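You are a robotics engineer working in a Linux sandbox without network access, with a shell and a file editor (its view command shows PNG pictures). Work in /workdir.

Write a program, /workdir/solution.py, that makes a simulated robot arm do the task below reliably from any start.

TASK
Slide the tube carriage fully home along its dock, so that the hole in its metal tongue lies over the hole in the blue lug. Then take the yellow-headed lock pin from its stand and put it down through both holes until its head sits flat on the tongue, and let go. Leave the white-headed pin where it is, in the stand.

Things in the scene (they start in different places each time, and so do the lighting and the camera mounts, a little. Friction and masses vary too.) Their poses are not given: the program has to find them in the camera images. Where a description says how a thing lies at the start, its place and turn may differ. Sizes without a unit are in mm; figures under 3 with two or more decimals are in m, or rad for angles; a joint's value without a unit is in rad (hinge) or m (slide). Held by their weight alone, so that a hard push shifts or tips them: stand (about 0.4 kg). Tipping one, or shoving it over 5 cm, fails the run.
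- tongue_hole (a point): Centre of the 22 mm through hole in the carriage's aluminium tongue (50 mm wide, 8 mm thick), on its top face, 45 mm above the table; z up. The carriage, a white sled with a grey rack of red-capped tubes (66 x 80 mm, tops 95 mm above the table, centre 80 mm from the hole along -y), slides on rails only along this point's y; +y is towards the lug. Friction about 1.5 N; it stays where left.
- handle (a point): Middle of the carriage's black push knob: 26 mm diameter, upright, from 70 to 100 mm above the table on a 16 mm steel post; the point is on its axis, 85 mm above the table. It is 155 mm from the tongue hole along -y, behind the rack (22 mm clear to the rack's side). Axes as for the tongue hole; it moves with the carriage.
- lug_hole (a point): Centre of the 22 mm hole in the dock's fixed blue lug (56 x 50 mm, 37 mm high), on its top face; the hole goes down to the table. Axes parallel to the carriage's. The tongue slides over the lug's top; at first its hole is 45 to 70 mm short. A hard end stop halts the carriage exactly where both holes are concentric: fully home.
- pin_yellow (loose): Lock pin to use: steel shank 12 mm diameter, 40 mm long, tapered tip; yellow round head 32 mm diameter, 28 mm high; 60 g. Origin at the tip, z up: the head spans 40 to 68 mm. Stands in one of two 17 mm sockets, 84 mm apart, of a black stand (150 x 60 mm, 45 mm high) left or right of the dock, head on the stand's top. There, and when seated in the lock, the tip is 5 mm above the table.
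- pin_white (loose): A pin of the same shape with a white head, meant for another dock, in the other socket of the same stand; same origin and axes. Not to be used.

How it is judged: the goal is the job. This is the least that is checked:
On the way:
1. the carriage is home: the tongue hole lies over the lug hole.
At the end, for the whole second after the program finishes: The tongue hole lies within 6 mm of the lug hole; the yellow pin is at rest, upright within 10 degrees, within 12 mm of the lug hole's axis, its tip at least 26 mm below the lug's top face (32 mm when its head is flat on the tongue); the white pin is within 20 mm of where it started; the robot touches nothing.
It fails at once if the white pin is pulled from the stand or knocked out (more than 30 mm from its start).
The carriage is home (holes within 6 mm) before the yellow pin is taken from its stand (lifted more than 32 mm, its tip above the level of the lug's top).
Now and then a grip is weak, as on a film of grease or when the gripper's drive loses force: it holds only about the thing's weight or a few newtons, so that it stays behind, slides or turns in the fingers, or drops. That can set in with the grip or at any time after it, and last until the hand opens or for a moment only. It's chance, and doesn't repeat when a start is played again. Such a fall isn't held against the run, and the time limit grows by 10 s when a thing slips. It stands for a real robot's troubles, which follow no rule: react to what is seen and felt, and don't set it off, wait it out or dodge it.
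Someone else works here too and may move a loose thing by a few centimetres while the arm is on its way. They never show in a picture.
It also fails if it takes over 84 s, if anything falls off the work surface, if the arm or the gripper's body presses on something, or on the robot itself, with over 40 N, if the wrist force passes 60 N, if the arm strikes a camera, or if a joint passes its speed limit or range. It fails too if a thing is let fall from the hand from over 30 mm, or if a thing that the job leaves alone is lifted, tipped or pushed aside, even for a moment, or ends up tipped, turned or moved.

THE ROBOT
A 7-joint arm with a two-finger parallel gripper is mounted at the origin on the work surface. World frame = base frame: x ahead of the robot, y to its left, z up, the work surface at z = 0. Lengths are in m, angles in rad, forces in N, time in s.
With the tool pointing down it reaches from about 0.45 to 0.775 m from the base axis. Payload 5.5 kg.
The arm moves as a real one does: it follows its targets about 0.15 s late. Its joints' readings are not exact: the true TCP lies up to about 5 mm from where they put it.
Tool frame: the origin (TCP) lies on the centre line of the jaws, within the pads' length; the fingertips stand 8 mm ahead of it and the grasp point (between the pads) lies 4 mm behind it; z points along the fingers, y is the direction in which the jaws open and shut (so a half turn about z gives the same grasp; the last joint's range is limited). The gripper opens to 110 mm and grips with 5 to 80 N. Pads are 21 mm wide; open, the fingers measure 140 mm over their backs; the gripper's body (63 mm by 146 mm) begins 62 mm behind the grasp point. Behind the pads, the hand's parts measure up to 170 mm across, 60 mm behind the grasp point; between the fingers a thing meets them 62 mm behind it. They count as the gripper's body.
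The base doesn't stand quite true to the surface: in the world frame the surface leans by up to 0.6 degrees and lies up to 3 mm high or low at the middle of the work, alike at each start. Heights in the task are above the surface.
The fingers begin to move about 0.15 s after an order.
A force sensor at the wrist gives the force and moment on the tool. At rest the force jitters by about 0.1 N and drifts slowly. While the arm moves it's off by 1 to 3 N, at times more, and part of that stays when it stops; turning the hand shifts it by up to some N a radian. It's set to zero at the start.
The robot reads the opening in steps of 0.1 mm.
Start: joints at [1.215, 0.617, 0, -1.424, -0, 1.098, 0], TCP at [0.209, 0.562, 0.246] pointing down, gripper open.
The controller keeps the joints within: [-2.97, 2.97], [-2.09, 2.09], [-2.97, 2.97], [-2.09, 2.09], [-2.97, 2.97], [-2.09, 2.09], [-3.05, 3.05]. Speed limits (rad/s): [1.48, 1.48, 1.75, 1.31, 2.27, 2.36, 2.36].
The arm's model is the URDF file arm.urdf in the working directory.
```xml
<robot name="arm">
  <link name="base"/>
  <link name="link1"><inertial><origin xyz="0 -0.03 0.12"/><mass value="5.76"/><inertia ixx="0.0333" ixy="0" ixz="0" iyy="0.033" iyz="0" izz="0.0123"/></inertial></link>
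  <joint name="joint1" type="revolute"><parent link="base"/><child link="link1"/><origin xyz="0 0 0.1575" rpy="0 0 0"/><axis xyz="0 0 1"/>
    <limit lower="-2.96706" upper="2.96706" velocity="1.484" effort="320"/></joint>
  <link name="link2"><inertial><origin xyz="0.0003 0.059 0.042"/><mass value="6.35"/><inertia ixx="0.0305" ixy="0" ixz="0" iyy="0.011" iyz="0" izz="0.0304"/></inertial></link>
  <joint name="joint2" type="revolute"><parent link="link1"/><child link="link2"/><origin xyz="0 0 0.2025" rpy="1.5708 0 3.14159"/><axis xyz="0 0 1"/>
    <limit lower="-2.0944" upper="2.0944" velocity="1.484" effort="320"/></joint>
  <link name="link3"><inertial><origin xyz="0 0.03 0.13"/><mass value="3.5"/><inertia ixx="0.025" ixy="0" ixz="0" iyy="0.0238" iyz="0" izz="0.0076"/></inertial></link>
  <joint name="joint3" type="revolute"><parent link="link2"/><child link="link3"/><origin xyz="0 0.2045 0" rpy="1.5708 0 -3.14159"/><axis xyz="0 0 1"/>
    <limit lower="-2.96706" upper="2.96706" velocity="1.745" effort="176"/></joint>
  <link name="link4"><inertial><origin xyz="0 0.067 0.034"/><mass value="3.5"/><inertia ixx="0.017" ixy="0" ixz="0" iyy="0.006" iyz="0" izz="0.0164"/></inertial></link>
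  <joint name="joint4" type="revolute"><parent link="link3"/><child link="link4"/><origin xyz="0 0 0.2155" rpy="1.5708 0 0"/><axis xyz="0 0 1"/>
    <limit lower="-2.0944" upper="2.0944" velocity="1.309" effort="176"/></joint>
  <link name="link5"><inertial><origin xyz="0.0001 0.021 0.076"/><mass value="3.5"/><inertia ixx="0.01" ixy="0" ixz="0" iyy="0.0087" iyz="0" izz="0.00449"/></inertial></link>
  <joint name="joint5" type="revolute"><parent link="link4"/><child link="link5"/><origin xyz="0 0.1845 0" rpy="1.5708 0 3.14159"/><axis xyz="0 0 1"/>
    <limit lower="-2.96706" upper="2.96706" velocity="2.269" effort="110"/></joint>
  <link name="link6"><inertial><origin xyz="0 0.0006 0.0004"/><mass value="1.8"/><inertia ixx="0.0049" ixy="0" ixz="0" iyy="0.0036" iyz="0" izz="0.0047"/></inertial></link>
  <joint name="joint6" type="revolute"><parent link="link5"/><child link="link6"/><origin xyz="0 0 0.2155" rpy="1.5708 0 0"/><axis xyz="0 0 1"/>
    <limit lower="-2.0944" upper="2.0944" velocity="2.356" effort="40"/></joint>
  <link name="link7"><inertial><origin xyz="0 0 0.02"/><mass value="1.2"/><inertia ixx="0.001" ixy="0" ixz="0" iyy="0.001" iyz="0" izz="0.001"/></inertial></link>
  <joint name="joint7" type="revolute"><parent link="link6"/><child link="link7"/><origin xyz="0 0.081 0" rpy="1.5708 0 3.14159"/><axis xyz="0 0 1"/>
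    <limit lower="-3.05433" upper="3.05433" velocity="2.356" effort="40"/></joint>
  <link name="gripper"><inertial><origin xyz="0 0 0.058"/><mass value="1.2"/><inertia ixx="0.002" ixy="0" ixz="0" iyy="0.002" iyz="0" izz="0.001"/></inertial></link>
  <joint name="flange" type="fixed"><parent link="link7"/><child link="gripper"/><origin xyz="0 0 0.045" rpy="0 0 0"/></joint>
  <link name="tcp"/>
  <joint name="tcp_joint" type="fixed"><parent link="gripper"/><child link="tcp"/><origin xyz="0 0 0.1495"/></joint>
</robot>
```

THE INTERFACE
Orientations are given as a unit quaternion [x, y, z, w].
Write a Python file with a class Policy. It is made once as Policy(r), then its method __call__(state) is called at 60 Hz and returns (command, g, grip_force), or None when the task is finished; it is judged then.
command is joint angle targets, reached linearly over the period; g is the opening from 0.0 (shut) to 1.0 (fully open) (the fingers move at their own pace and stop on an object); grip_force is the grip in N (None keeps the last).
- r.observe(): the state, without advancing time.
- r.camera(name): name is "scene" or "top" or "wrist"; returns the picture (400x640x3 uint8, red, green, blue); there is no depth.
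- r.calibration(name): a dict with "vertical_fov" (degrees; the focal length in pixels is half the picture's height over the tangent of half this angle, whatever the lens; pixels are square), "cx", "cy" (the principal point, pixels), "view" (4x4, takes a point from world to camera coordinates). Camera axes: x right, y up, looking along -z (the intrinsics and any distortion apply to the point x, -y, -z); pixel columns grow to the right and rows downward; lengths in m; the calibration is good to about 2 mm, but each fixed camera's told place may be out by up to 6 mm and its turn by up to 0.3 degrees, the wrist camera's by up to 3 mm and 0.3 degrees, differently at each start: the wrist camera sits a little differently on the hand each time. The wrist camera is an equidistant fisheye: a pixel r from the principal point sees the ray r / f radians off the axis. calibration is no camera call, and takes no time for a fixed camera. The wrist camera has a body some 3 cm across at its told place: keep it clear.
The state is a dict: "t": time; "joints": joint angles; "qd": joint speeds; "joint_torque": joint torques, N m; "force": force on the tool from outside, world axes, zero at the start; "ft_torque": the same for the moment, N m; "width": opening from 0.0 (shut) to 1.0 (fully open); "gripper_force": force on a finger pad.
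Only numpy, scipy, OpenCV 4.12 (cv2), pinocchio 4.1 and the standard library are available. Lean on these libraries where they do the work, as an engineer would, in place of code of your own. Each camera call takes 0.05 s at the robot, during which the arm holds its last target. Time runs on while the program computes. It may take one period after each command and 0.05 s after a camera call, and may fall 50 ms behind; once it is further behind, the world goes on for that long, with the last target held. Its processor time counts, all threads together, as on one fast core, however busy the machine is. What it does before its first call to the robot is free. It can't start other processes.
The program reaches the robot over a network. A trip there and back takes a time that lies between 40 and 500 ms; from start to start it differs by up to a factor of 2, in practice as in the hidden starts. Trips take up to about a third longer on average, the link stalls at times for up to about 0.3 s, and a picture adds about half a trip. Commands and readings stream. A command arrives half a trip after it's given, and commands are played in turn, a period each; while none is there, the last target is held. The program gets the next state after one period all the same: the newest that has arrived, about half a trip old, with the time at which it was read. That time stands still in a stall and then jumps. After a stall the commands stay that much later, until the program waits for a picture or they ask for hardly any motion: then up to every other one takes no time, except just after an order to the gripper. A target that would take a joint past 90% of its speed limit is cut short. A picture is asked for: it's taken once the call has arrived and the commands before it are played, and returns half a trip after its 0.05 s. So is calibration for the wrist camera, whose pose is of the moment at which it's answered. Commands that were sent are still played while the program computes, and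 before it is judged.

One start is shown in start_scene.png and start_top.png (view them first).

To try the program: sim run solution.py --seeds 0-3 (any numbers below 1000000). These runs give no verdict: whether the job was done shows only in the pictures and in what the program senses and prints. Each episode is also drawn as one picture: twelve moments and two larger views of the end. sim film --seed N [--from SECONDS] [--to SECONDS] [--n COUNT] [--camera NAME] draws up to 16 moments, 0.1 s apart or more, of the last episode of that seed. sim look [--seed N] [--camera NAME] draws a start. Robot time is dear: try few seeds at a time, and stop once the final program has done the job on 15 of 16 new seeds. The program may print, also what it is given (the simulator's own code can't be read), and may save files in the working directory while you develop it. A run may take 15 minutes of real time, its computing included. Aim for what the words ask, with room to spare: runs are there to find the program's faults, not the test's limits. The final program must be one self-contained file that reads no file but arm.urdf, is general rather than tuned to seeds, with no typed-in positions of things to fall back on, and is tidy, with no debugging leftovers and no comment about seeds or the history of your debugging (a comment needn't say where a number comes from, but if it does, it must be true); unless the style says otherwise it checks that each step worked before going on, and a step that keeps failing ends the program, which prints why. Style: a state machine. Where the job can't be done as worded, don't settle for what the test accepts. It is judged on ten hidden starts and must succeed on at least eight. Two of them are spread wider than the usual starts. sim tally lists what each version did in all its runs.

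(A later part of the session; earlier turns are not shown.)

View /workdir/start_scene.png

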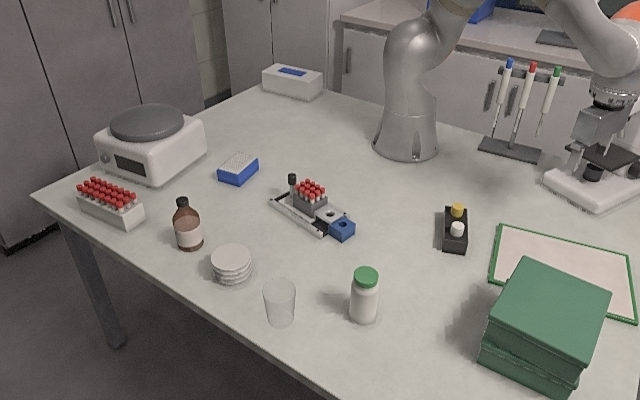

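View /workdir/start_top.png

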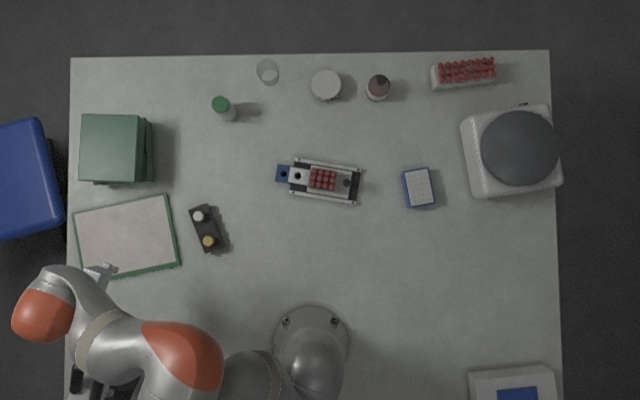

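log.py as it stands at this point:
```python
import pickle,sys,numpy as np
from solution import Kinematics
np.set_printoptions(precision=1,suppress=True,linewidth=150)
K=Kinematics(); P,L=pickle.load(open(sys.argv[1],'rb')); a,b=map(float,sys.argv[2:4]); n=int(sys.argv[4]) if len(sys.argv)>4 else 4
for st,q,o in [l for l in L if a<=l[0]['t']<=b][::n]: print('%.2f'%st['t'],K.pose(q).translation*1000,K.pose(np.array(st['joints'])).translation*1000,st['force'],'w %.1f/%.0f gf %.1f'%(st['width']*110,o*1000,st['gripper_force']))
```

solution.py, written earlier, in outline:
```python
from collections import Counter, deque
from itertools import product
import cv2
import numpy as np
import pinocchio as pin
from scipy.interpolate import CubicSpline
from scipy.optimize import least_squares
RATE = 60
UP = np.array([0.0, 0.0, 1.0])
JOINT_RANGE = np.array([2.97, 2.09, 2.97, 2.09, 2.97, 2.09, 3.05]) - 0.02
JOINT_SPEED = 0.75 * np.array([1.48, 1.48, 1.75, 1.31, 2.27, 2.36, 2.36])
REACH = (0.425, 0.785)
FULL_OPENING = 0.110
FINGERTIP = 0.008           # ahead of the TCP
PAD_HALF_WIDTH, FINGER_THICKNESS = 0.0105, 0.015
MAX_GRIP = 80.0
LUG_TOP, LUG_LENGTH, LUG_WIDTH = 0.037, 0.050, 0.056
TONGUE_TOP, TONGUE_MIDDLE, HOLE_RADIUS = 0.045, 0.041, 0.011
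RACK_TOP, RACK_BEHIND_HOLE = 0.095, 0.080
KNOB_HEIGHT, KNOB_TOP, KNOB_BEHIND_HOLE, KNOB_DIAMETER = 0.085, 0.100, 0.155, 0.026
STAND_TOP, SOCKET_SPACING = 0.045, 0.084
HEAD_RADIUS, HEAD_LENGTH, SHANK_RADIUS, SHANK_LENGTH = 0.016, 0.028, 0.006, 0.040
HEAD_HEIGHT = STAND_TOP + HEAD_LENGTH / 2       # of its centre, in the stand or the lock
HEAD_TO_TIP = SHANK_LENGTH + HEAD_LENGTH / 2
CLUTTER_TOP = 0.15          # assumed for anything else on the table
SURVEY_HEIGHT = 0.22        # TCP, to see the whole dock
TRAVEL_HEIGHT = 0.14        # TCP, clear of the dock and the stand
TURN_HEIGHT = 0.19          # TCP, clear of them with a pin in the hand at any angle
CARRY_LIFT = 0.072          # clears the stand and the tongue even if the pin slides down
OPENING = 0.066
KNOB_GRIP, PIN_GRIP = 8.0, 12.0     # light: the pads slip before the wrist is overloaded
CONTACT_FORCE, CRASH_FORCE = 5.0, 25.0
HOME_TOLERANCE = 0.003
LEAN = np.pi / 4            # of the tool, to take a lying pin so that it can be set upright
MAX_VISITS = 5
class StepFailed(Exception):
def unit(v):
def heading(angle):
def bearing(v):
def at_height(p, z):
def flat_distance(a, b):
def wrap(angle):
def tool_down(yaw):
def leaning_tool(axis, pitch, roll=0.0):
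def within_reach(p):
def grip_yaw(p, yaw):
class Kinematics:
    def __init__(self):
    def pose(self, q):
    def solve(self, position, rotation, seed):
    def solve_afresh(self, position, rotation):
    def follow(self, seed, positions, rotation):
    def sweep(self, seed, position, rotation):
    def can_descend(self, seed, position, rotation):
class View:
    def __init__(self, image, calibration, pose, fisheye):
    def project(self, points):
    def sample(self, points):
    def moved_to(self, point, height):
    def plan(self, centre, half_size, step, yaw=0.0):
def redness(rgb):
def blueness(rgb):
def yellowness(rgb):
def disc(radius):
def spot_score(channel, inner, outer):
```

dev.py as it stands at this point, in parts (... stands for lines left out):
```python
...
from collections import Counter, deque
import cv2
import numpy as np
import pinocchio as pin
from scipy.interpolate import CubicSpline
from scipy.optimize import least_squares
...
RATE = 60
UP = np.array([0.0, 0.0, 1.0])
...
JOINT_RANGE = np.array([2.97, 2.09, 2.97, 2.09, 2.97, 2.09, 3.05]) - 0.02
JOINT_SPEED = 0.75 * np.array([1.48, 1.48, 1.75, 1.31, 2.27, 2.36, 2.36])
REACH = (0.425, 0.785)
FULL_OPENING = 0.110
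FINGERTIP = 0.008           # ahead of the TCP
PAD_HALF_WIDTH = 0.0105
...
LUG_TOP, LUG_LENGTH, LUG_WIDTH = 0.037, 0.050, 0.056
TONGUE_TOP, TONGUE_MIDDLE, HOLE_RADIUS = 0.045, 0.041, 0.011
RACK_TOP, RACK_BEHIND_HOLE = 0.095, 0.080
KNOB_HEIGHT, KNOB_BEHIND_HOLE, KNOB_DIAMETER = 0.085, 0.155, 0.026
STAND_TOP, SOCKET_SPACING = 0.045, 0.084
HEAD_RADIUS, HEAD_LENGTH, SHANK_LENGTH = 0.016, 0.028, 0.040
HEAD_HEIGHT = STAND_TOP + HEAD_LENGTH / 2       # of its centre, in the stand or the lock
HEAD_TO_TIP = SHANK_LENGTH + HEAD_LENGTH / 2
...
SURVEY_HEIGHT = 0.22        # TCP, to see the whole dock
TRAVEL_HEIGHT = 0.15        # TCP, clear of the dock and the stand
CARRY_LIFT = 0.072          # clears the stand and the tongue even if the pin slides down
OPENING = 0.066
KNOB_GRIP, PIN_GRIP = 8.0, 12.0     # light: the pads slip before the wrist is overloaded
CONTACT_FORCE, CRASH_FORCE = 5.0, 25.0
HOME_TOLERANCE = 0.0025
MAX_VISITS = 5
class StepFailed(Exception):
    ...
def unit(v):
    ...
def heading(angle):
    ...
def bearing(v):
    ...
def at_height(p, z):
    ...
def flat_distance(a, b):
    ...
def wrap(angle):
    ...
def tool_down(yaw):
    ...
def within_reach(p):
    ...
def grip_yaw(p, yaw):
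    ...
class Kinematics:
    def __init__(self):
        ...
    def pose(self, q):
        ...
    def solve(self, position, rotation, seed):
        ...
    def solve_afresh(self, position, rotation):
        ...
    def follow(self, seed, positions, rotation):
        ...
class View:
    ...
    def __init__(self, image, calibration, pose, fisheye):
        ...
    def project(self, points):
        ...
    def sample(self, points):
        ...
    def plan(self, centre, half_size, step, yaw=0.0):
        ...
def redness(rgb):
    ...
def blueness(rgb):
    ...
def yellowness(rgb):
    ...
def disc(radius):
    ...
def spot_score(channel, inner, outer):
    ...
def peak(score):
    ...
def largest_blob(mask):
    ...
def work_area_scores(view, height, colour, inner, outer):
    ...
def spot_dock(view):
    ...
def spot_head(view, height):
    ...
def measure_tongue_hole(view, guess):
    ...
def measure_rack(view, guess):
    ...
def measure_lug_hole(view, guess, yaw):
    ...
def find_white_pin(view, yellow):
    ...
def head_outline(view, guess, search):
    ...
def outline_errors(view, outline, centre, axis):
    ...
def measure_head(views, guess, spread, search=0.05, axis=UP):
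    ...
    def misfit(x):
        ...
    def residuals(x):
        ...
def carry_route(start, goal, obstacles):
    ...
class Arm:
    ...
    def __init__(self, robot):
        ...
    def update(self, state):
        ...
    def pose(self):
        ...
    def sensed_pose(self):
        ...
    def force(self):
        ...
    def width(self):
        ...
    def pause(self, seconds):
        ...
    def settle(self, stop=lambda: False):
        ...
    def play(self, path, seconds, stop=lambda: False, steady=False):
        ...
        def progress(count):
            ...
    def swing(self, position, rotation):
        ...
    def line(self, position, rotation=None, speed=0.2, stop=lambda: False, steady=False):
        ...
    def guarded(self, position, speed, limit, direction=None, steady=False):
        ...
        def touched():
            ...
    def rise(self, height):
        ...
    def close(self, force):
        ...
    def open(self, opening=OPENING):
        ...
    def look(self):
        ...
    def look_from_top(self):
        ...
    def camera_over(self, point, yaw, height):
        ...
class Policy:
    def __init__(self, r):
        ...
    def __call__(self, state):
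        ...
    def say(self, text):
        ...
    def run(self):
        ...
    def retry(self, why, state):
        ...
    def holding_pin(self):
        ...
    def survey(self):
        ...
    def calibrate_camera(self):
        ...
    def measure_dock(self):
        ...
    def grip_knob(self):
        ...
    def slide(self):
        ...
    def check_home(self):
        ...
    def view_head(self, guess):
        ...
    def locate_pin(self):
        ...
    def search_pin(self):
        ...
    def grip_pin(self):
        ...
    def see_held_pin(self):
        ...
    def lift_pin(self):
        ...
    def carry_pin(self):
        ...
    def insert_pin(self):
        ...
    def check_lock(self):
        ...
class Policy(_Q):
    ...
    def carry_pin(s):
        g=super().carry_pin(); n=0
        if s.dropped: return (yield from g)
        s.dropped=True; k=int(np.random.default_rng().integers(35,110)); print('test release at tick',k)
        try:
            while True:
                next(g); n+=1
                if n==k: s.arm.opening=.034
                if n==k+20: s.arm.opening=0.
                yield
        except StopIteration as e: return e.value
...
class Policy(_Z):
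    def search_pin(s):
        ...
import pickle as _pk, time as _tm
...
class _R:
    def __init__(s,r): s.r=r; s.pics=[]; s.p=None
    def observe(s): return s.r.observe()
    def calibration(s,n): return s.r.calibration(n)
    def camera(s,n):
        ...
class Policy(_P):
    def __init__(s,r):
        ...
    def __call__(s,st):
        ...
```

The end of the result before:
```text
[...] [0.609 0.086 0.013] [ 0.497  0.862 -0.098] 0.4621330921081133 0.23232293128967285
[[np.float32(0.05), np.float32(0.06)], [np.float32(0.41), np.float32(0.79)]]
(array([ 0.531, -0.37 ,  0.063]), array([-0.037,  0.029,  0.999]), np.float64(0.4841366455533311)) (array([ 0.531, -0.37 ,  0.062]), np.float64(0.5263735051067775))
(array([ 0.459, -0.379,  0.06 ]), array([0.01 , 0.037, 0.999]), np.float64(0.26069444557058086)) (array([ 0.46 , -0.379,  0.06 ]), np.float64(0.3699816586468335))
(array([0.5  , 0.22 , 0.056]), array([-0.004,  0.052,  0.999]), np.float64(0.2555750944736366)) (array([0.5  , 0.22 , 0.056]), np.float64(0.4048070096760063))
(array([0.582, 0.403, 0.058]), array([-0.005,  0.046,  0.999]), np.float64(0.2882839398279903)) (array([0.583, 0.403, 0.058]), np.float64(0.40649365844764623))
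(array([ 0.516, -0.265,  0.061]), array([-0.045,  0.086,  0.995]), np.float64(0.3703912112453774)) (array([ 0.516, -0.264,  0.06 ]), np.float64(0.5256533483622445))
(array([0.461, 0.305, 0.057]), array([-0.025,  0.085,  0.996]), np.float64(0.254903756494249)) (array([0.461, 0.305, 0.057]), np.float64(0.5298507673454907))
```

```bash
cd /workdir; cat > plan.py <<'E'
import pickle,glob,time
from solution import *
np.set_printoptions(precision=3,suppress=True)
rng=np.random.default_rng(0); C=Counter(); T=[]; IM=[]
class Fake:
    def observe(s): return L[0][0]
    def calibration(s,n): return P[1][2]
for f in sorted(glob.glob('d/r_2138*')+glob.glob('d/r_2139*')+glob.glob('d/r_214[01]*')):
    P,L=pickle.load(open(f,'rb')); p=P[0]; v=View(p[1],p[2],pin.SE3(p[2]['view']).inverse(),False)
    S=Policy(Fake()); S.say=lambda t:None; S.arm.look_from_top=lambda:v; list(S.survey()); S.hole=at_height(S.lug,.045); A=S.arm
    st=at_height(S.head,.134); t=time.time(); r=S.bench.route(st,at_height(S.hole,.134)); 
    pts,rgb=v.plan(np.array([.55,0,.02]),.5,.002); im=np.clip(rgb[...,::-1]*130,0,255).astype('u1'); im[S.bench.gap(pts)<=0]//=2
    px=lambda q:(int((q[1]+.5)/.002),int((q[0]-.05)/.002))
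    if r is None: print(f,'no route'); continue
    for q in r: cv2.circle(im,px(q),2,(0,255,255),-1)
    for k in range(14):
        while 1:
            h=at_height(r[rng.integers(30)]+.055*heading(rng.uniform(0,7)),.016); a=heading(rng.uniform(0,7))
            if S.bench.gap(h)>.016 and S.bench.gap(h+.05*a)>.005: break
        A.q=A.kin.solve_afresh(within_reach(at_height(h,.14)),tool_down(grip_yaw(h,S.dock_yaw))); S.head,S.axis=h,a; t=time.time()
        try:
            direct=S.righting_grasp(h,a) is not None
            if not direct:
                def tk(p,R,o,d):
                    A.q=A.kin.sweep(A.q,at_height(p,TURN_HEIGHT),R)[-1]; raise KeyError; yield
                S.take_lying_pin=tk
                try: next(S.shift_pin())
                except KeyError: pass
                res='shift'
            else:
                def tk(p,R,o,d):
                    A.q=A.kin.sweep(A.q,at_height(p,TURN_HEIGHT),R)[-1]; S.held=R.T@(h-p); return True; yield
                S.take_lying_pin=tk; next(S.right_pin()); res='direct'
        except StepFailed as e: res=str(e)
        C[res]+=1; T.append(time.time()-t)
        col={'direct':(0,255,0),'shift':(255,100,0)}.get(res,(0,0,255)); cv2.circle(im,px(h),5,col,-1); cv2.line(im,px(h),px(h+.054*a),col,2)
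    IM.append(im[::-1,::-1][60:400])
print(C,np.percentile(T,[50,90,100]))
IM+=[IM[0]*0]*(12-len(IM)); cv2.imwrite('m.png',np.vstack([np.hstack(IM[i:i+4]) for i in (0,4,8)]))
E
OMP_NUM_THREADS=1 python3 plan.py
```

View /workdir/m.png

```text
Counter({'shift': 114, 'direct': 21, "the pin lies where the hand can't get at it": 15, 'the leaning hand has no room at the lock': 4}) [0.021 0.062 0.176]
```

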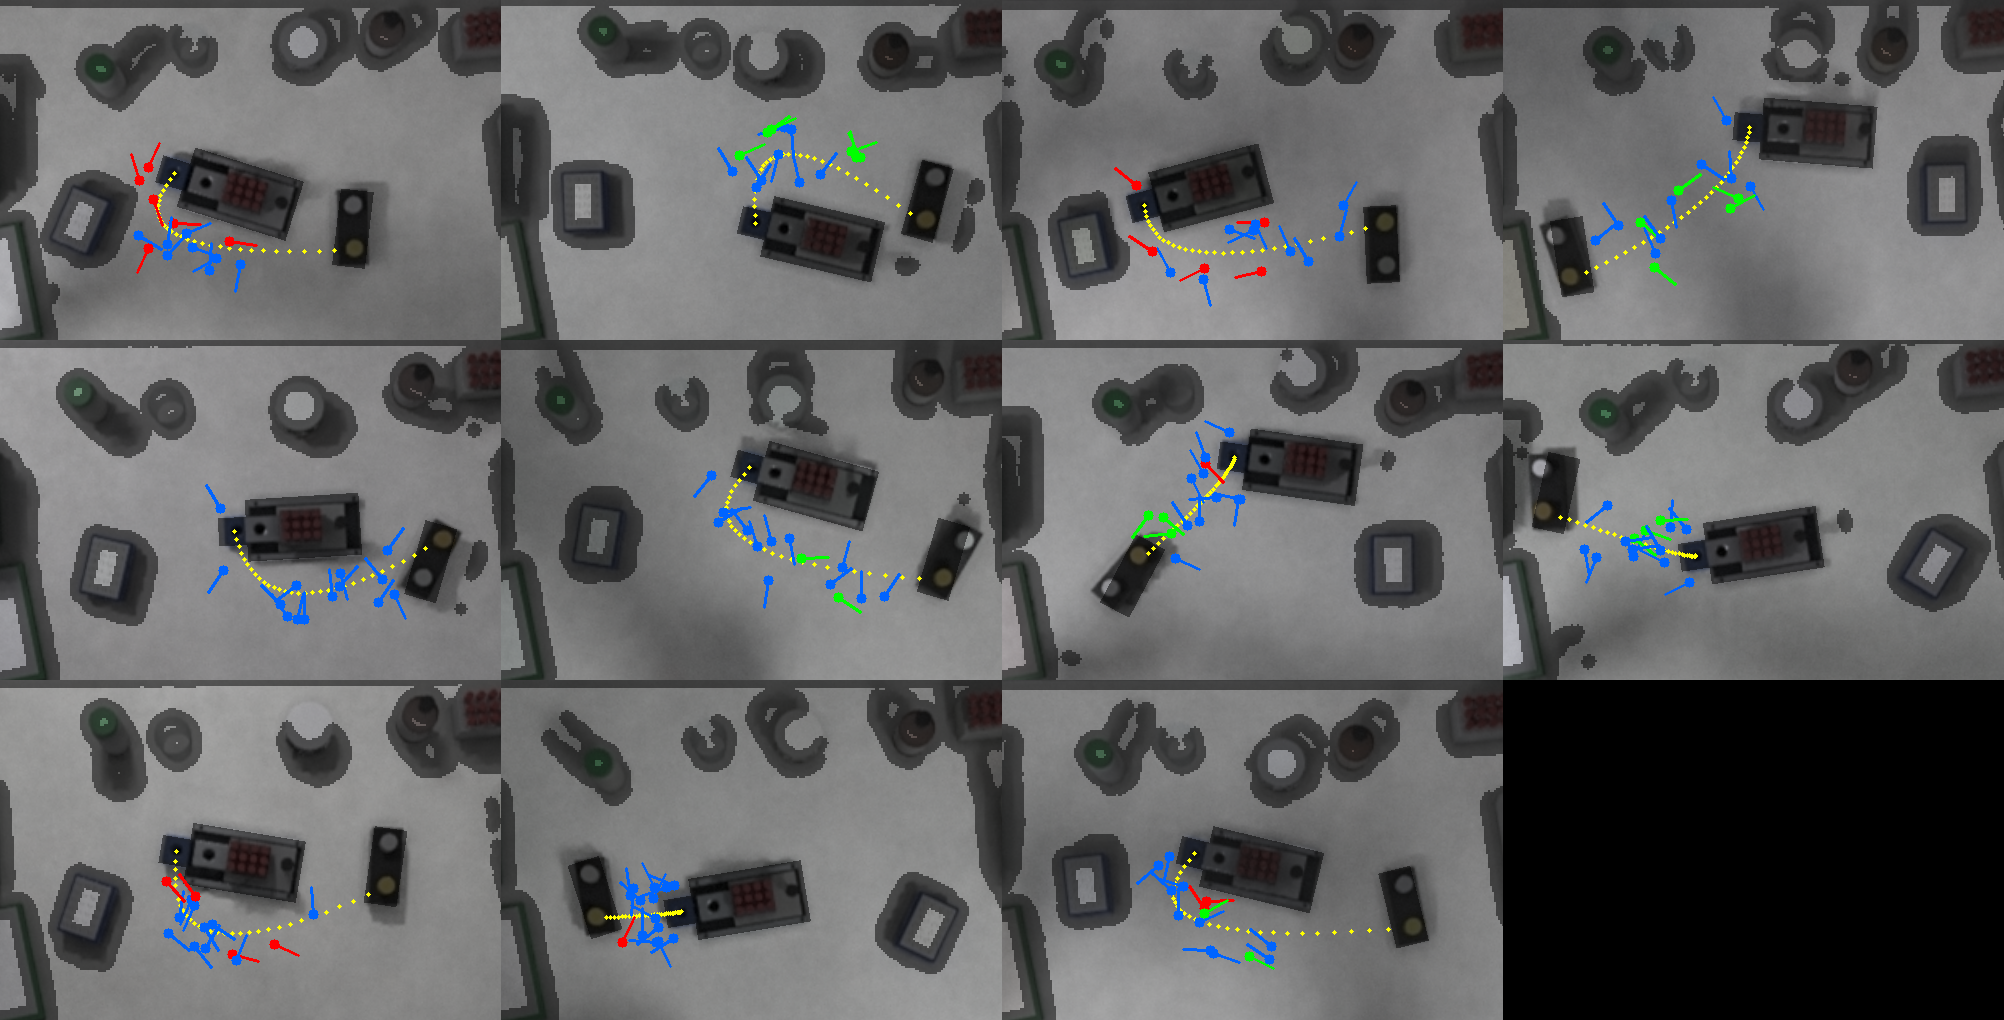

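```bash
cd /workdir; cat solution.py drop.txt rec.txt > dev.py; sim run dev.py --seeds 2-5
```

```text
seed 2: ran (27.3 s, 0.12 s of it while the program computed)
  peaks (forces smoothed over 0.04 s; joint_speed as a share of its limit): {'wrist_N': 22.0, 'joint_speed': 0.74}
  printed:
    Traceback (most recent call last):
      File "/workdir/dev.py", line 1144, in __call__
        try: o=super().__call__(st)
               ~~~~~~~~~~~~~~~~^^^^
      File "/workdir/dev.py", line 690, in __call__
        next(self.machine)
        ~~~~^^^^^^^^^^^^^^
      File "/workdir/dev.py", line 707, in run
        state = yield from state()
                ^^^^^^^^^^^^^^^^^^
      File "/workdir/dev.py", line 1125, in carry_pin
        next(g); n+=1
        ~~~~^^^
      File "/workdir/dev.py", line 930, in carry_pin
        return self.dropped()
               ~~~~~~~~~~~~^^
    TypeError: 'bool' object is not callable
      0.1 s  survey
      0.1 s  calibrate_camera
      6.7 s  measure_dock
      7.4 s    the carriage is 58.0 mm short
      7.4 s  grip_knob
     10.5 s  slide
     13.6 s  check_home
     15.2 s    the holes are 0.4 mm apart
     15.2 s  locate_pin
    DBG [ 0.48645154 -0.3430906   0.06079061] 0.31908662026139 -0.003999999999999995
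     18.5 s  grip_pin
    DBG between [-0.1 -0.3 -0.1] 0.4404808071069186
     21.4 s  lift_pin
    DBG held [ 0.3 -0.1  0.2] 0.6684507175378155 11.99987679719925
     23.0 s  carry_pin
    test release at tick 109
    d/r_214570263.pkl
seed 3: ran (27.85 s, 0.13 s of it while the program computed)
  peaks (forces smoothed over 0.04 s; joint_speed as a share of its limit): {'wrist_N': 23.05, 'joint_speed': 0.74}
  printed:
    Traceback (most recent call last):
      File "/workdir/dev.py", line 1144, in __call__
        try: o=super().__call__(st)
               ~~~~~~~~~~~~~~~~^^^^
      File "/workdir/dev.py", line 690, in __call__
        next(self.machine)
        ~~~~^^^^^^^^^^^^^^
      File "/workdir/dev.py", line 707, in run
        state = yield from state()
                ^^^^^^^^^^^^^^^^^^
      File "/workdir/dev.py", line 1125, in carry_pin
        next(g); n+=1
        ~~~~^^^
      File "/workdir/dev.py", line 930, in carry_pin
        return self.dropped()
               ~~~~~~~~~~~~^^
    TypeError: 'bool' object is not callable
      0.1 s  survey
      0.1 s  calibrate_camera
      6.6 s  measure_dock
      7.3 s    the carriage is 46.3 mm short
      7.3 s  grip_knob
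     10.5 s  slide
     14.6 s  check_home
     16.3 s    the holes are 0.8 mm apart
     16.3 s  locate_pin
    DBG [ 0.53055002 -0.37023947  0.06240147] 0.495071877917539 -0.001999999999999993
     19.8 s  grip_pin
    DBG between [ 0.7 -0.6 -0.1] 0.6914062098355228
     22.8 s  lift_pin
    DBG held [ 0.5  0.  -0. ] 1.8678353116538229 11.999592036008835
     24.3 s  carry_pin
    test release at tick 63
    d/r_214571589.pkl
seed 4: ran (33.42 s, 0.12 s of it while the program computed)
  peaks (forces smoothed over 0.04 s; joint_speed as a share of its limit): {'wrist_N': 29.79, 'joint_speed': 0.74}
  printed:
    Traceback (most recent call last):
      File "/workdir/dev.py", line 1144, in __call__
        try: o=super().__call__(st)
               ~~~~~~~~~~~~~~~~^^^^
      File "/workdir/dev.py", line 690, in __call__
        next(self.machine)
        ~~~~^^^^^^^^^^^^^^
      File "/workdir/dev.py", line 707, in run
        state = yield from state()
                ^^^^^^^^^^^^^^^^^^
      File "/workdir/dev.py", line 1125, in carry_pin
        next(g); n+=1
        ~~~~^^^
      File "/workdir/dev.py", line 930, in carry_pin
        return self.dropped()
               ~~~~~~~~~~~~^^
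    TypeError: 'bool' object is not callable
      0.1 s  survey
      0.1 s  calibrate_camera
      7.0 s  measure_dock
      7.8 s    the carriage is 47.2 mm short
      7.8 s  grip_knob
     11.1 s  slide
     12.2 s    the grip on the knob went weak
     12.7 s  check_home
     14.4 s    the holes are 3.4 mm apart
     14.4 s  grip_knob
     17.6 s  slide
     19.3 s  check_home
     21.0 s    the holes are 0.2 mm apart
     21.0 s  locate_pin
    DBG [ 0.45955731 -0.37852989  0.05990925] 0.36960423445812124 -0.005499999999999996
     24.7 s  grip_pin
    DBG between [ 0.7  0.5 -0.1] 0.8203546067504381
     27.9 s  lift_pin
    DBG held [ 0.5 -0.1 -0.9] 1.6540733825913267 11.999783366918564
     29.4 s  carry_pin
    test release at tick 84
    d/r_214577133.pkl
seed 5: ran (30.13 s, 0.15 s of it while the program computed)
  peaks (forces smoothed over 0.04 s; joint_speed as a share of its limit): {'wrist_N': 21.57, 'joint_speed': 0.74}
  printed:
    Traceback (most recent call last):
      File "/workdir/dev.py", line 1144, in __call__
        try: o=super().__call__(st)
               ~~~~~~~~~~~~~~~~^^^^
      File "/workdir/dev.py", line 690, in __call__
        next(self.machine)
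        ~~~~^^^^^^^^^^^^^^
      File "/workdir/dev.py", line 707, in run
        state = yield from state()
                ^^^^^^^^^^^^^^^^^^
      File "/workdir/dev.py", line 942, in insert_pin
        return self.dropped()
               ~~~~~~~~~~~~^^
    TypeError: 'bool' object is not callable
      0.1 s  survey
      0.1 s  calibrate_camera
      7.0 s  measure_dock
      7.8 s    the carriage is 63.7 mm short
      7.8 s  grip_knob
     11.2 s  slide
     15.8 s  check_home
     17.4 s    the holes are 0.9 mm apart
     17.4 s  locate_pin
    DBG [0.50016197 0.22005788 0.05620144] 0.3905448637003715 -0.004499999999999995
     20.9 s  grip_pin
    DBG between [ 0.  -0.4 -0.1] 0.7873325558621104
     24.2 s  lift_pin
    DBG held [ 0.3 -0.1 -0.4] 1.584854156913121 11.99989378452301
     25.7 s  carry_pin
    test release at tick 81
     27.9 s  insert_pin
    DBG held None inf 0.0
    d/r_214573905.pkl
seed 2 drawn, picture: /workdir/pics/film_23_2.png
seed 3 drawn, picture: /workdir/pics/film_23_3.png
seed 4 drawn, picture: /workdir/pics/film_23_4.png
seed 5 drawn, picture: /workdir/pics/film_23_5.png
4 run
```

```bash
cd /workdir; wc -l solution.py; grep -nE "^(def|class) " solution.py | tr '\n' ' '; sed -i 's/dropped/_done/g; s/integers(35,110)/integers(25,80)/' drop.txt; cat solution.py drop.txt rec.txt > dev.py; sim run dev.py --seeds 3-5 | awk '/^seed|peaks/{print;p=0} /test release/{p=1} p'
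```

```text
1114 solution.py
54:class StepFailed(Exception): 58:def unit(v): 62:def heading(angle): 66:def bearing(v): 70:def at_height(p, z): 74:def flat_distance(a, b): 78:def wrap(angle): 82:def tool_down(yaw): 87:def leaning_tool(axis, pitch, roll=0.0): 93:def within_reach(p): 98:def grip_yaw(p, yaw): 105:class Kinematics: 174:class View: 214:def redness(rgb): 218:def blueness(rgb): 222:def yellowness(rgb): 227:def disc(radius): 232:def spot_score(channel, inner, outer): 239:def peak(score): 243:def largest_blob(mask): 250:def work_area_scores(view, height, colour, inner, outer): 260:def spot_dock(view): 279:def spot_head(view, height): 286:def measure_tongue_hole(view, guess): 306:def measure_rack(view, guess): 320:def measure_lug_hole(view, guess, yaw): 337:def find_white_pin(view, yellow): 348:def head_outline(view, guess, search): 375:def outline_errors(view, outline, centre, axis): 388:def fit_head(views, outlines, guess, spread, axis, axis_spread): 413:def measure_head(views, guess, spread, search=0.05): 422:def measure_loose_head(views, guess): 432:def shank_score(view, head, axis): 443:def block_distance(points, centre, yaw, half_length, half_width): 450:def dock_blocks(lug, yaw): 459:def stand_blocks(yellow, white): 466:def hand_points(opening, camera): 479:class Bench: 527:class Arm: 675:class Policy: seed 3: ran (32.77 s, 0.28 s of it while the program computed)
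  peaks (forces smoothed over 0.04 s; joint_speed as a share of its limit): {'wrist_N': 22.95, 'joint_speed': 0.74}
    test release at tick 65
     26.4 s    the pin was dropped
     26.4 s  search_pin
     28.1 s  inspect_pin
    DBG loose [ 0.38815864 -0.03813904  0.0146697 ] [-0.01360172  0.12335576  0.99226929] 0.6278274745905121
     31.0 s  giving up: the pin has come to rest on end, where it can't be taken
    d/r_214635135.pkl
seed 4: ran (37.73 s, 0.28 s of it while the program computed)
  peaks (forces smoothed over 0.04 s; joint_speed as a share of its limit): {'wrist_N': 30.57, 'joint_speed': 0.74}
    test release at tick 33
     31.0 s    the pin was dropped
     31.0 s  search_pin
     32.8 s  inspect_pin
    DBG loose [ 0.4852198  -0.15646884  0.01126703] [-0.00790625  0.1502613   0.9886147 ] 0.4826184131868292
     35.8 s  giving up: the pin has come to rest on end, where it can't be taken
    d/r_214642862.pkl
seed 5: ran (54.23 s, 0.38 s of it while the program computed)
  peaks (forces smoothed over 0.04 s; joint_speed as a share of its limit): {'wrist_N': 21.59, 'joint_speed': 0.74}
    test release at tick 49
     46.7 s    the pin was dropped
     46.7 s  search_pin
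     48.4 s  inspect_pin
    DBG loose [0.18700655 0.04685452 0.0153037 ] [ 0.04185643  0.99698791 -0.06529285] 0.4002924299315321
    DBG ends 1.2792728 0.13604526
     52.2 s  shift_pin
     52.2 s  giving up: the pin lies where the hand can't get at it
    d/r_214681080.pkl
seed 3 drawn, picture: /workdir/pics/film_26_3.png
seed 4 drawn, picture: /workdir/pics/film_26_4.png
seed 5 drawn, picture: /workdir/pics/film_26_5.png
```

```bash
cd /workdir; python3 -c "
import pickle,cv2,numpy as np
R=[]
for f in ('214635135','214642862','214681080'):
    P,L=pickle.load(open(f'd/r_{f}.pkl','rb')); R.append(np.hstack([p[1][...,::-1] for p in P[-3:]])); print([round(p[5],1) for p in P])
cv2.imwrite('m.png',np.vstack(R))"; python3 log.py d/r_214681080.pkl 9 47 20 | awk 'NR%1==0' | head -120; sim film --seed 5 --from 45.5 --to 49 --n 12 --camera scene
```

View /workdir/m.png

```text
[0.1, 2.9, 6.7, 7.4, 16.3, 18.4, 19.8, 21.9, 24.3, 28.1, 29.6, 31.0]
[0.1, 3.3, 7.0, 7.8, 14.3, 20.9, 23.2, 24.7, 26.8, 29.4, 32.8, 34.3, 35.8]
[0.1, 3.3, 7.0, 7.8, 17.4, 19.4, 20.9, 23.1, 25.4, 27.8, 29.3, 31.5, 34.1, 38.4, 39.9, 42.1, 44.7, 48.4, 50.6, 52.2]
9.00 [ 672.8 -178.2  131.3] [ 690.  -123.7  177. ] [-0.2 -0.4  0.4] w 66.1/66 gf 0.0
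9.33 [ 672.2 -179.7  121.8] [ 674.6 -173.4  135.6] [-0.1 -1.2 -0.8] w 66.0/66 gf 0.0
9.67 [ 672.2 -179.7   98.1] [ 672.3 -179.6  123.8] [ 0.  -0.4  0.8] w 66.0/66 gf 0.0
10.00 [ 672.2 -179.7   83.6] [ 672.2 -179.7  101.7] [-0.3 -0.1  0.2] w 66.0/66 gf 0.0
10.33 [ 672.2 -179.7   83.5] [ 672.1 -179.7   85.1] [-0.1 -0.2 -0.3] w 66.0/66 gf 0.0
10.67 [ 672.2 -179.7   83.5] [ 672.2 -179.7   83.5] [-0.2 -0.1 -0. ] w 66.0/0 gf 0.0
11.00 [ 672.2 -179.7   83.5] [ 671.2 -179.6   83.4] [-16.    2.5   9.7] w 26.0/0 gf 8.0
11.33 [ 672.5 -176.9   83.5] [ 671.2 -179.6   83.4] [-15.6   2.3   9.6] w 26.0/0 gf 8.0
11.67 [ 674.7 -159.5   83.5] [ 671.4 -177.7   83.4] [-16.   -0.    9.3] w 25.9/0 gf 8.0
12.00 [ 677.7 -136.3   83.5] [ 673.4 -162.5   83.3] [-14.2  -0.6   5.7] w 25.8/0 gf 8.0
12.33 [ 679.6 -121.7   83.5] [ 676.4 -139.7   83.2] [-11.2  -0.2   0.9] w 25.8/0 gf 8.0
12.67 [ 679.7 -120.5   83.5] [ 678.6 -123.3   83.1] [-8.1 -0.9 -3.2] w 25.8/0 gf 8.0
13.00 [ 679.7 -120.5   83.5] [ 679.  -120.6   83.1] [-7.6 -0.9 -3.7] w 25.8/0 gf 8.0
13.33 [ 679.7 -120.5   83.5] [ 679.  -120.5   83.1] [-7.6 -0.9 -3.5] w 25.8/0 gf 8.0
13.67 [ 679.7 -120.5   83.5] [ 679.  -120.5   83.1] [-7.8 -0.8 -3.5] w 25.8/0 gf 8.0
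14.00 [ 679.7 -120.2   83.5] [ 678.9 -120.5   83.1] [-7.8 -0.9 -3.4] w 25.8/0 gf 8.0
14.33 [ 679.9 -118.6   83.5] [ 679.  -120.4   83.1] [-7.7 -0.9 -3.4] w 25.8/0 gf 8.0
14.67 [ 680.2 -116.9   83.5] [ 679.2 -118.9   83.1] [-7.3 -1.  -4.1] w 25.8/0 gf 8.0
15.00 [ 680.4 -115.3   83.5] [ 679.4 -117.2   83. ] [-7.  -1.1 -4.3] w 25.8/0 gf 8.0
15.33 [ 680.5 -114.3   83.5] [ 679.5 -116.5   83.1] [ -8.8 -12.8  -4.4] w 25.8/66 gf 8.0
15.67 [ 680.5 -114.3   83.5] [ 680.4 -114.6   83.4] [0.3 0.1 0.2] w 42.7/66 gf 0.0
16.00 [ 680.5 -114.3  106.8] [ 680.5 -114.3   83.5] [-0.3 -0.5  0. ] w 66.0/66 gf 0.0
16.33 [ 681.2 -112.7  130.5] [ 680.4 -114.3  101.4] [-0.3 -0.3 -0.3] w 66.0/66 gf 0.0
16.67 [699.1 -70.1 144.8] [ 681.2 -113.1  129.1] [-0.8 -1.3  0.1] w 66.0/66 gf 0.0
17.00 [709.7 -38.3 155. ] [696.3 -77.6 142.3] [ 0.5 -0.   0.8] w 66.0/66 gf 0.0
17.33 [709.7 -38.3 155. ] [709.  -40.7 154.2] [0.2 0.6 0.7] w 66.0/66 gf 0.0
18.05 [692.4  -5.4 156.8] [709.7 -38.3 155. ] [ 0.  -0.2  0. ] w 66.0/66 gf 0.0
18.38 [623.3  83.1 162.2] [696.4 -12.8 156.3] [ 1.1 -1.8  0.2] w 66.0/66 gf 0.0
18.71 [530.4 151.3 167.8] [637.7  68.3 161.3] [ 1.5  0.5 -0.4] w 66.0/66 gf 0.0
19.05 [489.7 170.4 170. ] [544.  143.8 167.2] [-1.2  1.1 -0.2] w 66.0/66 gf 0.0
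19.38 [489.7 170.4 170. ] [492.9 169.2 169.9] [-1.1  0.1  0.2] w 66.0/66 gf 0.0
20.10 [494.6 188.7 151.1] [489.7 170.4 170. ] [ 0.1 -0.3  0.3] w 66.0/66 gf 0.0
20.43 [499.8 219.4 119.9] [493.8 184.6 155.4] [-0.2 -0.8  0.5] w 66.0/66 gf 0.0
20.77 [499.9 220.5 118.7] [499.3 215.7 123.6] [ 0.2  0.6 -1.5] w 66.0/66 gf 0.0
21.48 [499.9 220.5 113.5] [499.9 220.5 118.7] [-0.  -0.4  0.2] w 66.0/66 gf 0.0
21.82 [500.  220.3  88.2] [500.  220.5 114.9] [ 0.2 -0.2  0.8] w 66.0/66 gf 0.0
22.15 [500.2 220.1  63.6] [500.1 220.3  92.3] [0.1 0.1 0.7] w 66.0/66 gf 0.0
22.48 [500.2 220.   59.3] [500.1 220.1  66.8] [-0.2 -0.2 -0.2] w 66.0/66 gf 0.0
22.82 [500.2 220.   59.3] [500.2 220.   59.4] [-0.2 -0.1 -0. ] w 66.0/66 gf 0.0
23.54 [500.2 220.   59.3] [500.2 220.   59.3] [-0.1 -0.2  0. ] w 66.0/0 gf 0.0
23.88 [500.2 220.   59.3] [500.2 220.   59.3] [-0.1 -0.1  0.2] w 66.0/0 gf 0.0
24.21 [500.2 220.   59.3] [500.2 220.   59.3] [ 0.1 -0.2  0.1] w 31.6/0 gf 12.0
24.54 [500.2 220.   75.4] [500.2 220.   59.4] [-0.  -0.1 -0.4] w 31.7/0 gf 1.5
24.88 [500.2 220.  107.7] [500.1 220.   72.2] [ 0.  -0.3 -0.6] w 31.7/0 gf 1.5
25.21 [500.2 220.  116.6] [500.2 220.1 102.9] [ 0.1 -0.7  0.2] w 0.5/0 gf 0.0
25.93 [500.2 220.  116.6] [500.2 220.  116.6] [-0.2 -0.2 -0.1] w 0.5/66 gf 0.0
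26.27 [500.2 220.  116.6] [500.2 220.  116.6] [-0.2 -0.2 -0.2] w 29.5/66 gf 0.0
26.60 [500.2 220.  125.5] [500.2 220.  116.6] [-0.2 -0.3 -0. ] w 66.0/66 gf 0.0
26.93 [499.7 211.3 137. ] [500.2 220.  123.3] [-0.1 -0.2  0.2] w 66.0/66 gf 0.0
27.27 [495.  176.3 165.2] [499.7 213.7 134.9] [-0.2  1.1 -0.8] w 66.0/66 gf 0.0
27.60 [493.9 170.4 170. ] [496.  181.2 161.3] [-0.4 -1.2  0.7] w 66.0/66 gf 0.0
28.32 [494.6 173.7 166.4] [493.9 170.4 170. ] [-0.2 -0.1 -0.1] w 66.0/66 gf 0.0
28.66 [499.6 206.  131.4] [494.5 172.8 167.4] [-0.5 -1.1  0.7] w 66.0/66 gf 0.0
28.99 [500.4 220.1 116.2] [499.1 200.9 137.1] [ 0.1  0.  -0.7] w 66.0/66 gf 0.0
29.32 [500.4 220.1 116.1] [500.3 219.4 117. ] [-0.2  0.1 -0. ] w 66.0/66 gf 0.0
30.05 [500.4 220.  101. ] [500.4 220.1 116.1] [-0.2 -0.4  0.5] w 66.0/66 gf 0.0
30.38 [500.4 219.9  72.8] [500.5 220.1 103.9] [-0.4  0.   0.5] w 66.0/66 gf 0.0
30.72 [500.5 219.9  58.9] [500.5 220.   76.8] [0.3 0.  0.2] w 66.0/66 gf 0.0
31.05 [500.5 219.9  58.9] [500.4 219.9  60. ] [-0.1 -0.2 -0.3] w 66.0/66 gf 0.0
31.38 [500.5 219.9  58.9] [500.4 219.9  58.9] [-0.3 -0.3  0.3] w 66.0/66 gf 0.0
32.11 [500.5 219.9  58.9] [500.5 219.9  58.9] [-0.2 -0.2  0.1] w 66.0/0 gf 0.0
32.44 [500.5 219.9  58.9] [500.5 219.9  58.9] [-0.2 -0.2  1. ] w 31.6/0 gf 12.0
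32.77 [500.5 219.9  63.5] [500.5 219.9  58.9] [-0.2 -0.1  0.6] w 31.6/0 gf 8.8
33.11 [500.5 219.9  90.6] [500.4 219.9  62.3] [-0.1 -0.4 -1.2] w 31.6/0 gf 8.8
33.44 [500.5 219.9 121.2] [500.5 219.9  86.2] [-0.6 -0.7 -0.4] w 31.6/0 gf 8.8
33.77 [500.5 219.9 130.9] [500.5 219.9 117.1] [ 0.1 -0.7 -0.2] w 31.6/0 gf 8.8
34.11 [500.5 219.9 130.9] [500.5 219.9 130.3] [-0.1 -0.2 -0.3] w 31.6/0 gf 8.8
34.83 [500.5 219.9 120.2] [500.5 219.9 130.8] [-0.1 -0.2 -0.4] w 31.6/0 gf 8.8
35.17 [500.5 219.9  94.9] [500.5 219.9 122.3] [ 0.1 -0.  -0.1] w 31.6/0 gf 8.8
35.50 [500.5 219.9  70.9] [500.5 219.9  98.8] [ 0.1 -0.3 -0.5] w 31.6/0 gf 8.8
35.83 [500.5 219.9  63.1] [500.4 219.9  74.1] [-0.1 -0.3 -0.7] w 31.6/0 gf 8.8
36.17 [500.5 219.9  63.1] [500.4 219.9  63.5] [-0.1 -0.1 -0.7] w 31.6/66 gf 8.8
36.50 [500.5 219.9  63.1] [500.4 219.9  63.1] [-0.1 -0.3 -0.3] w 31.6/66 gf 8.8
36.83 [500.5 219.9  71.5] [500.5 219.9  63.1] [-0.  -0.1  0.2] w 65.8/66 gf 0.0
37.17 [500.5 219.9 119.7] [500.3 219.8  69.1] [-0.2 -0.3 -1.2] w 66.0/66 gf 0.0
37.50 [500.  212.6 135.9] [500.6 220.  112.7] [ 0.1 -0.4  1.2] w 66.0/66 gf 0.0
37.83 [495.6 177.5 164.1] [500.  214.6 133.8] [-0.5  0.6 -0.8] w 66.0/66 gf 0.0
38.16 [494.1 170.3 170. ] [496.6 183.2 159.5] [-0.6 -0.8  0.3] w 66.0/66 gf 0.0
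38.88 [494.7 172.7 167.3] [494.1 170.3 170. ] [-0.3 -0.2 -0.2] w 66.0/66 gf 0.0
39.23 [499.6 204.2 133. ] [494.6 172.1 168.1] [-0.5 -0.9  1.3] w 66.0/66 gf 0.0
39.56 [500.5 219.9 115.8] [499.1 199.  138.7] [0.1 0.2 0.6] w 66.0/66 gf 0.0
39.89 [500.5 219.9 115.8] [500.4 219.  116.8] [-0.1  0.1 -0.3] w 66.0/66 gf 0.0
40.62 [500.5 219.9 102. ] [500.5 219.9 115.8] [-0.3 -0.4  0.4] w 66.0/66 gf 0.0
40.95 [500.6 219.8  74. ] [500.6 219.9 104.8] [ 0.  -0.4  0.8] w 66.0/66 gf 0.0
41.28 [500.6 219.8  58.9] [500.6 219.8  78.1] [ 0.  -0.  -0.3] w 66.0/66 gf 0.0
41.62 [500.6 219.8  58.9] [500.5 219.8  60.4] [-0.3 -0.3 -0.3] w 66.0/66 gf 0.0
41.95 [500.6 219.8  58.9] [500.6 219.8  58.9] [-0.2 -0.2  0. ] w 66.0/66 gf 0.0
42.67 [500.6 219.8  58.9] [500.6 219.8  58.9] [-0.2 -0.2  0.2] w 66.0/0 gf 0.0
43.01 [500.6 219.8  58.9] [500.6 219.8  58.9] [-2.2 -0.7  2.3] w 31.6/0 gf 12.9
43.34 [500.6 219.8  62.8] [500.6 219.8  58.9] [-0.3 -0.3  0.6] w 31.6/0 gf 12.0
43.67 [500.6 219.8  89. ] [500.5 219.7  61.7] [ 0.3 -0.4 -1.2] w 31.6/0 gf 12.0
44.01 [500.6 219.8 120.1] [500.6 219.8  84.7] [-0.1 -0.3 -0.7] w 31.6/0 gf 12.0
44.34 [500.6 219.8 130.9] [500.7 219.8 115.8] [-0.4 -0.4  0.1] w 31.6/0 gf 12.0
44.67 [500.6 219.8 130.9] [500.6 219.8 130.2] [-0.2 -0.3 -0.3] w 31.6/0 gf 12.0
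45.40 [522.7 195.5 130.9] [500.6 219.7 130.9] [-0.3 -0.  -0.6] w 31.6/0 gf 12.0
45.73 [579.8 135.4 130.9] [518.1 200.8 130.9] [-1.   0.   0.1] w 31.6/0 gf 12.0
46.07 [640.5  77.9 130.9] [571.3 145.1 130.9] [-0.7  0.5 -0.4] w 31.6/34 gf 12.0
46.40 [681.4  47.1 130.9] [632.4  85.9 130.9] [-0.3 -0.5  0.6] w 33.8/0 gf 0.0
46.73 [696.1  39.5 130.9] [676.4  50.7 131. ] [ 0.1 -0.5 -0. ] w 6.0/66 gf 0.0
picture: /workdir/pics/part_0_5.png
```

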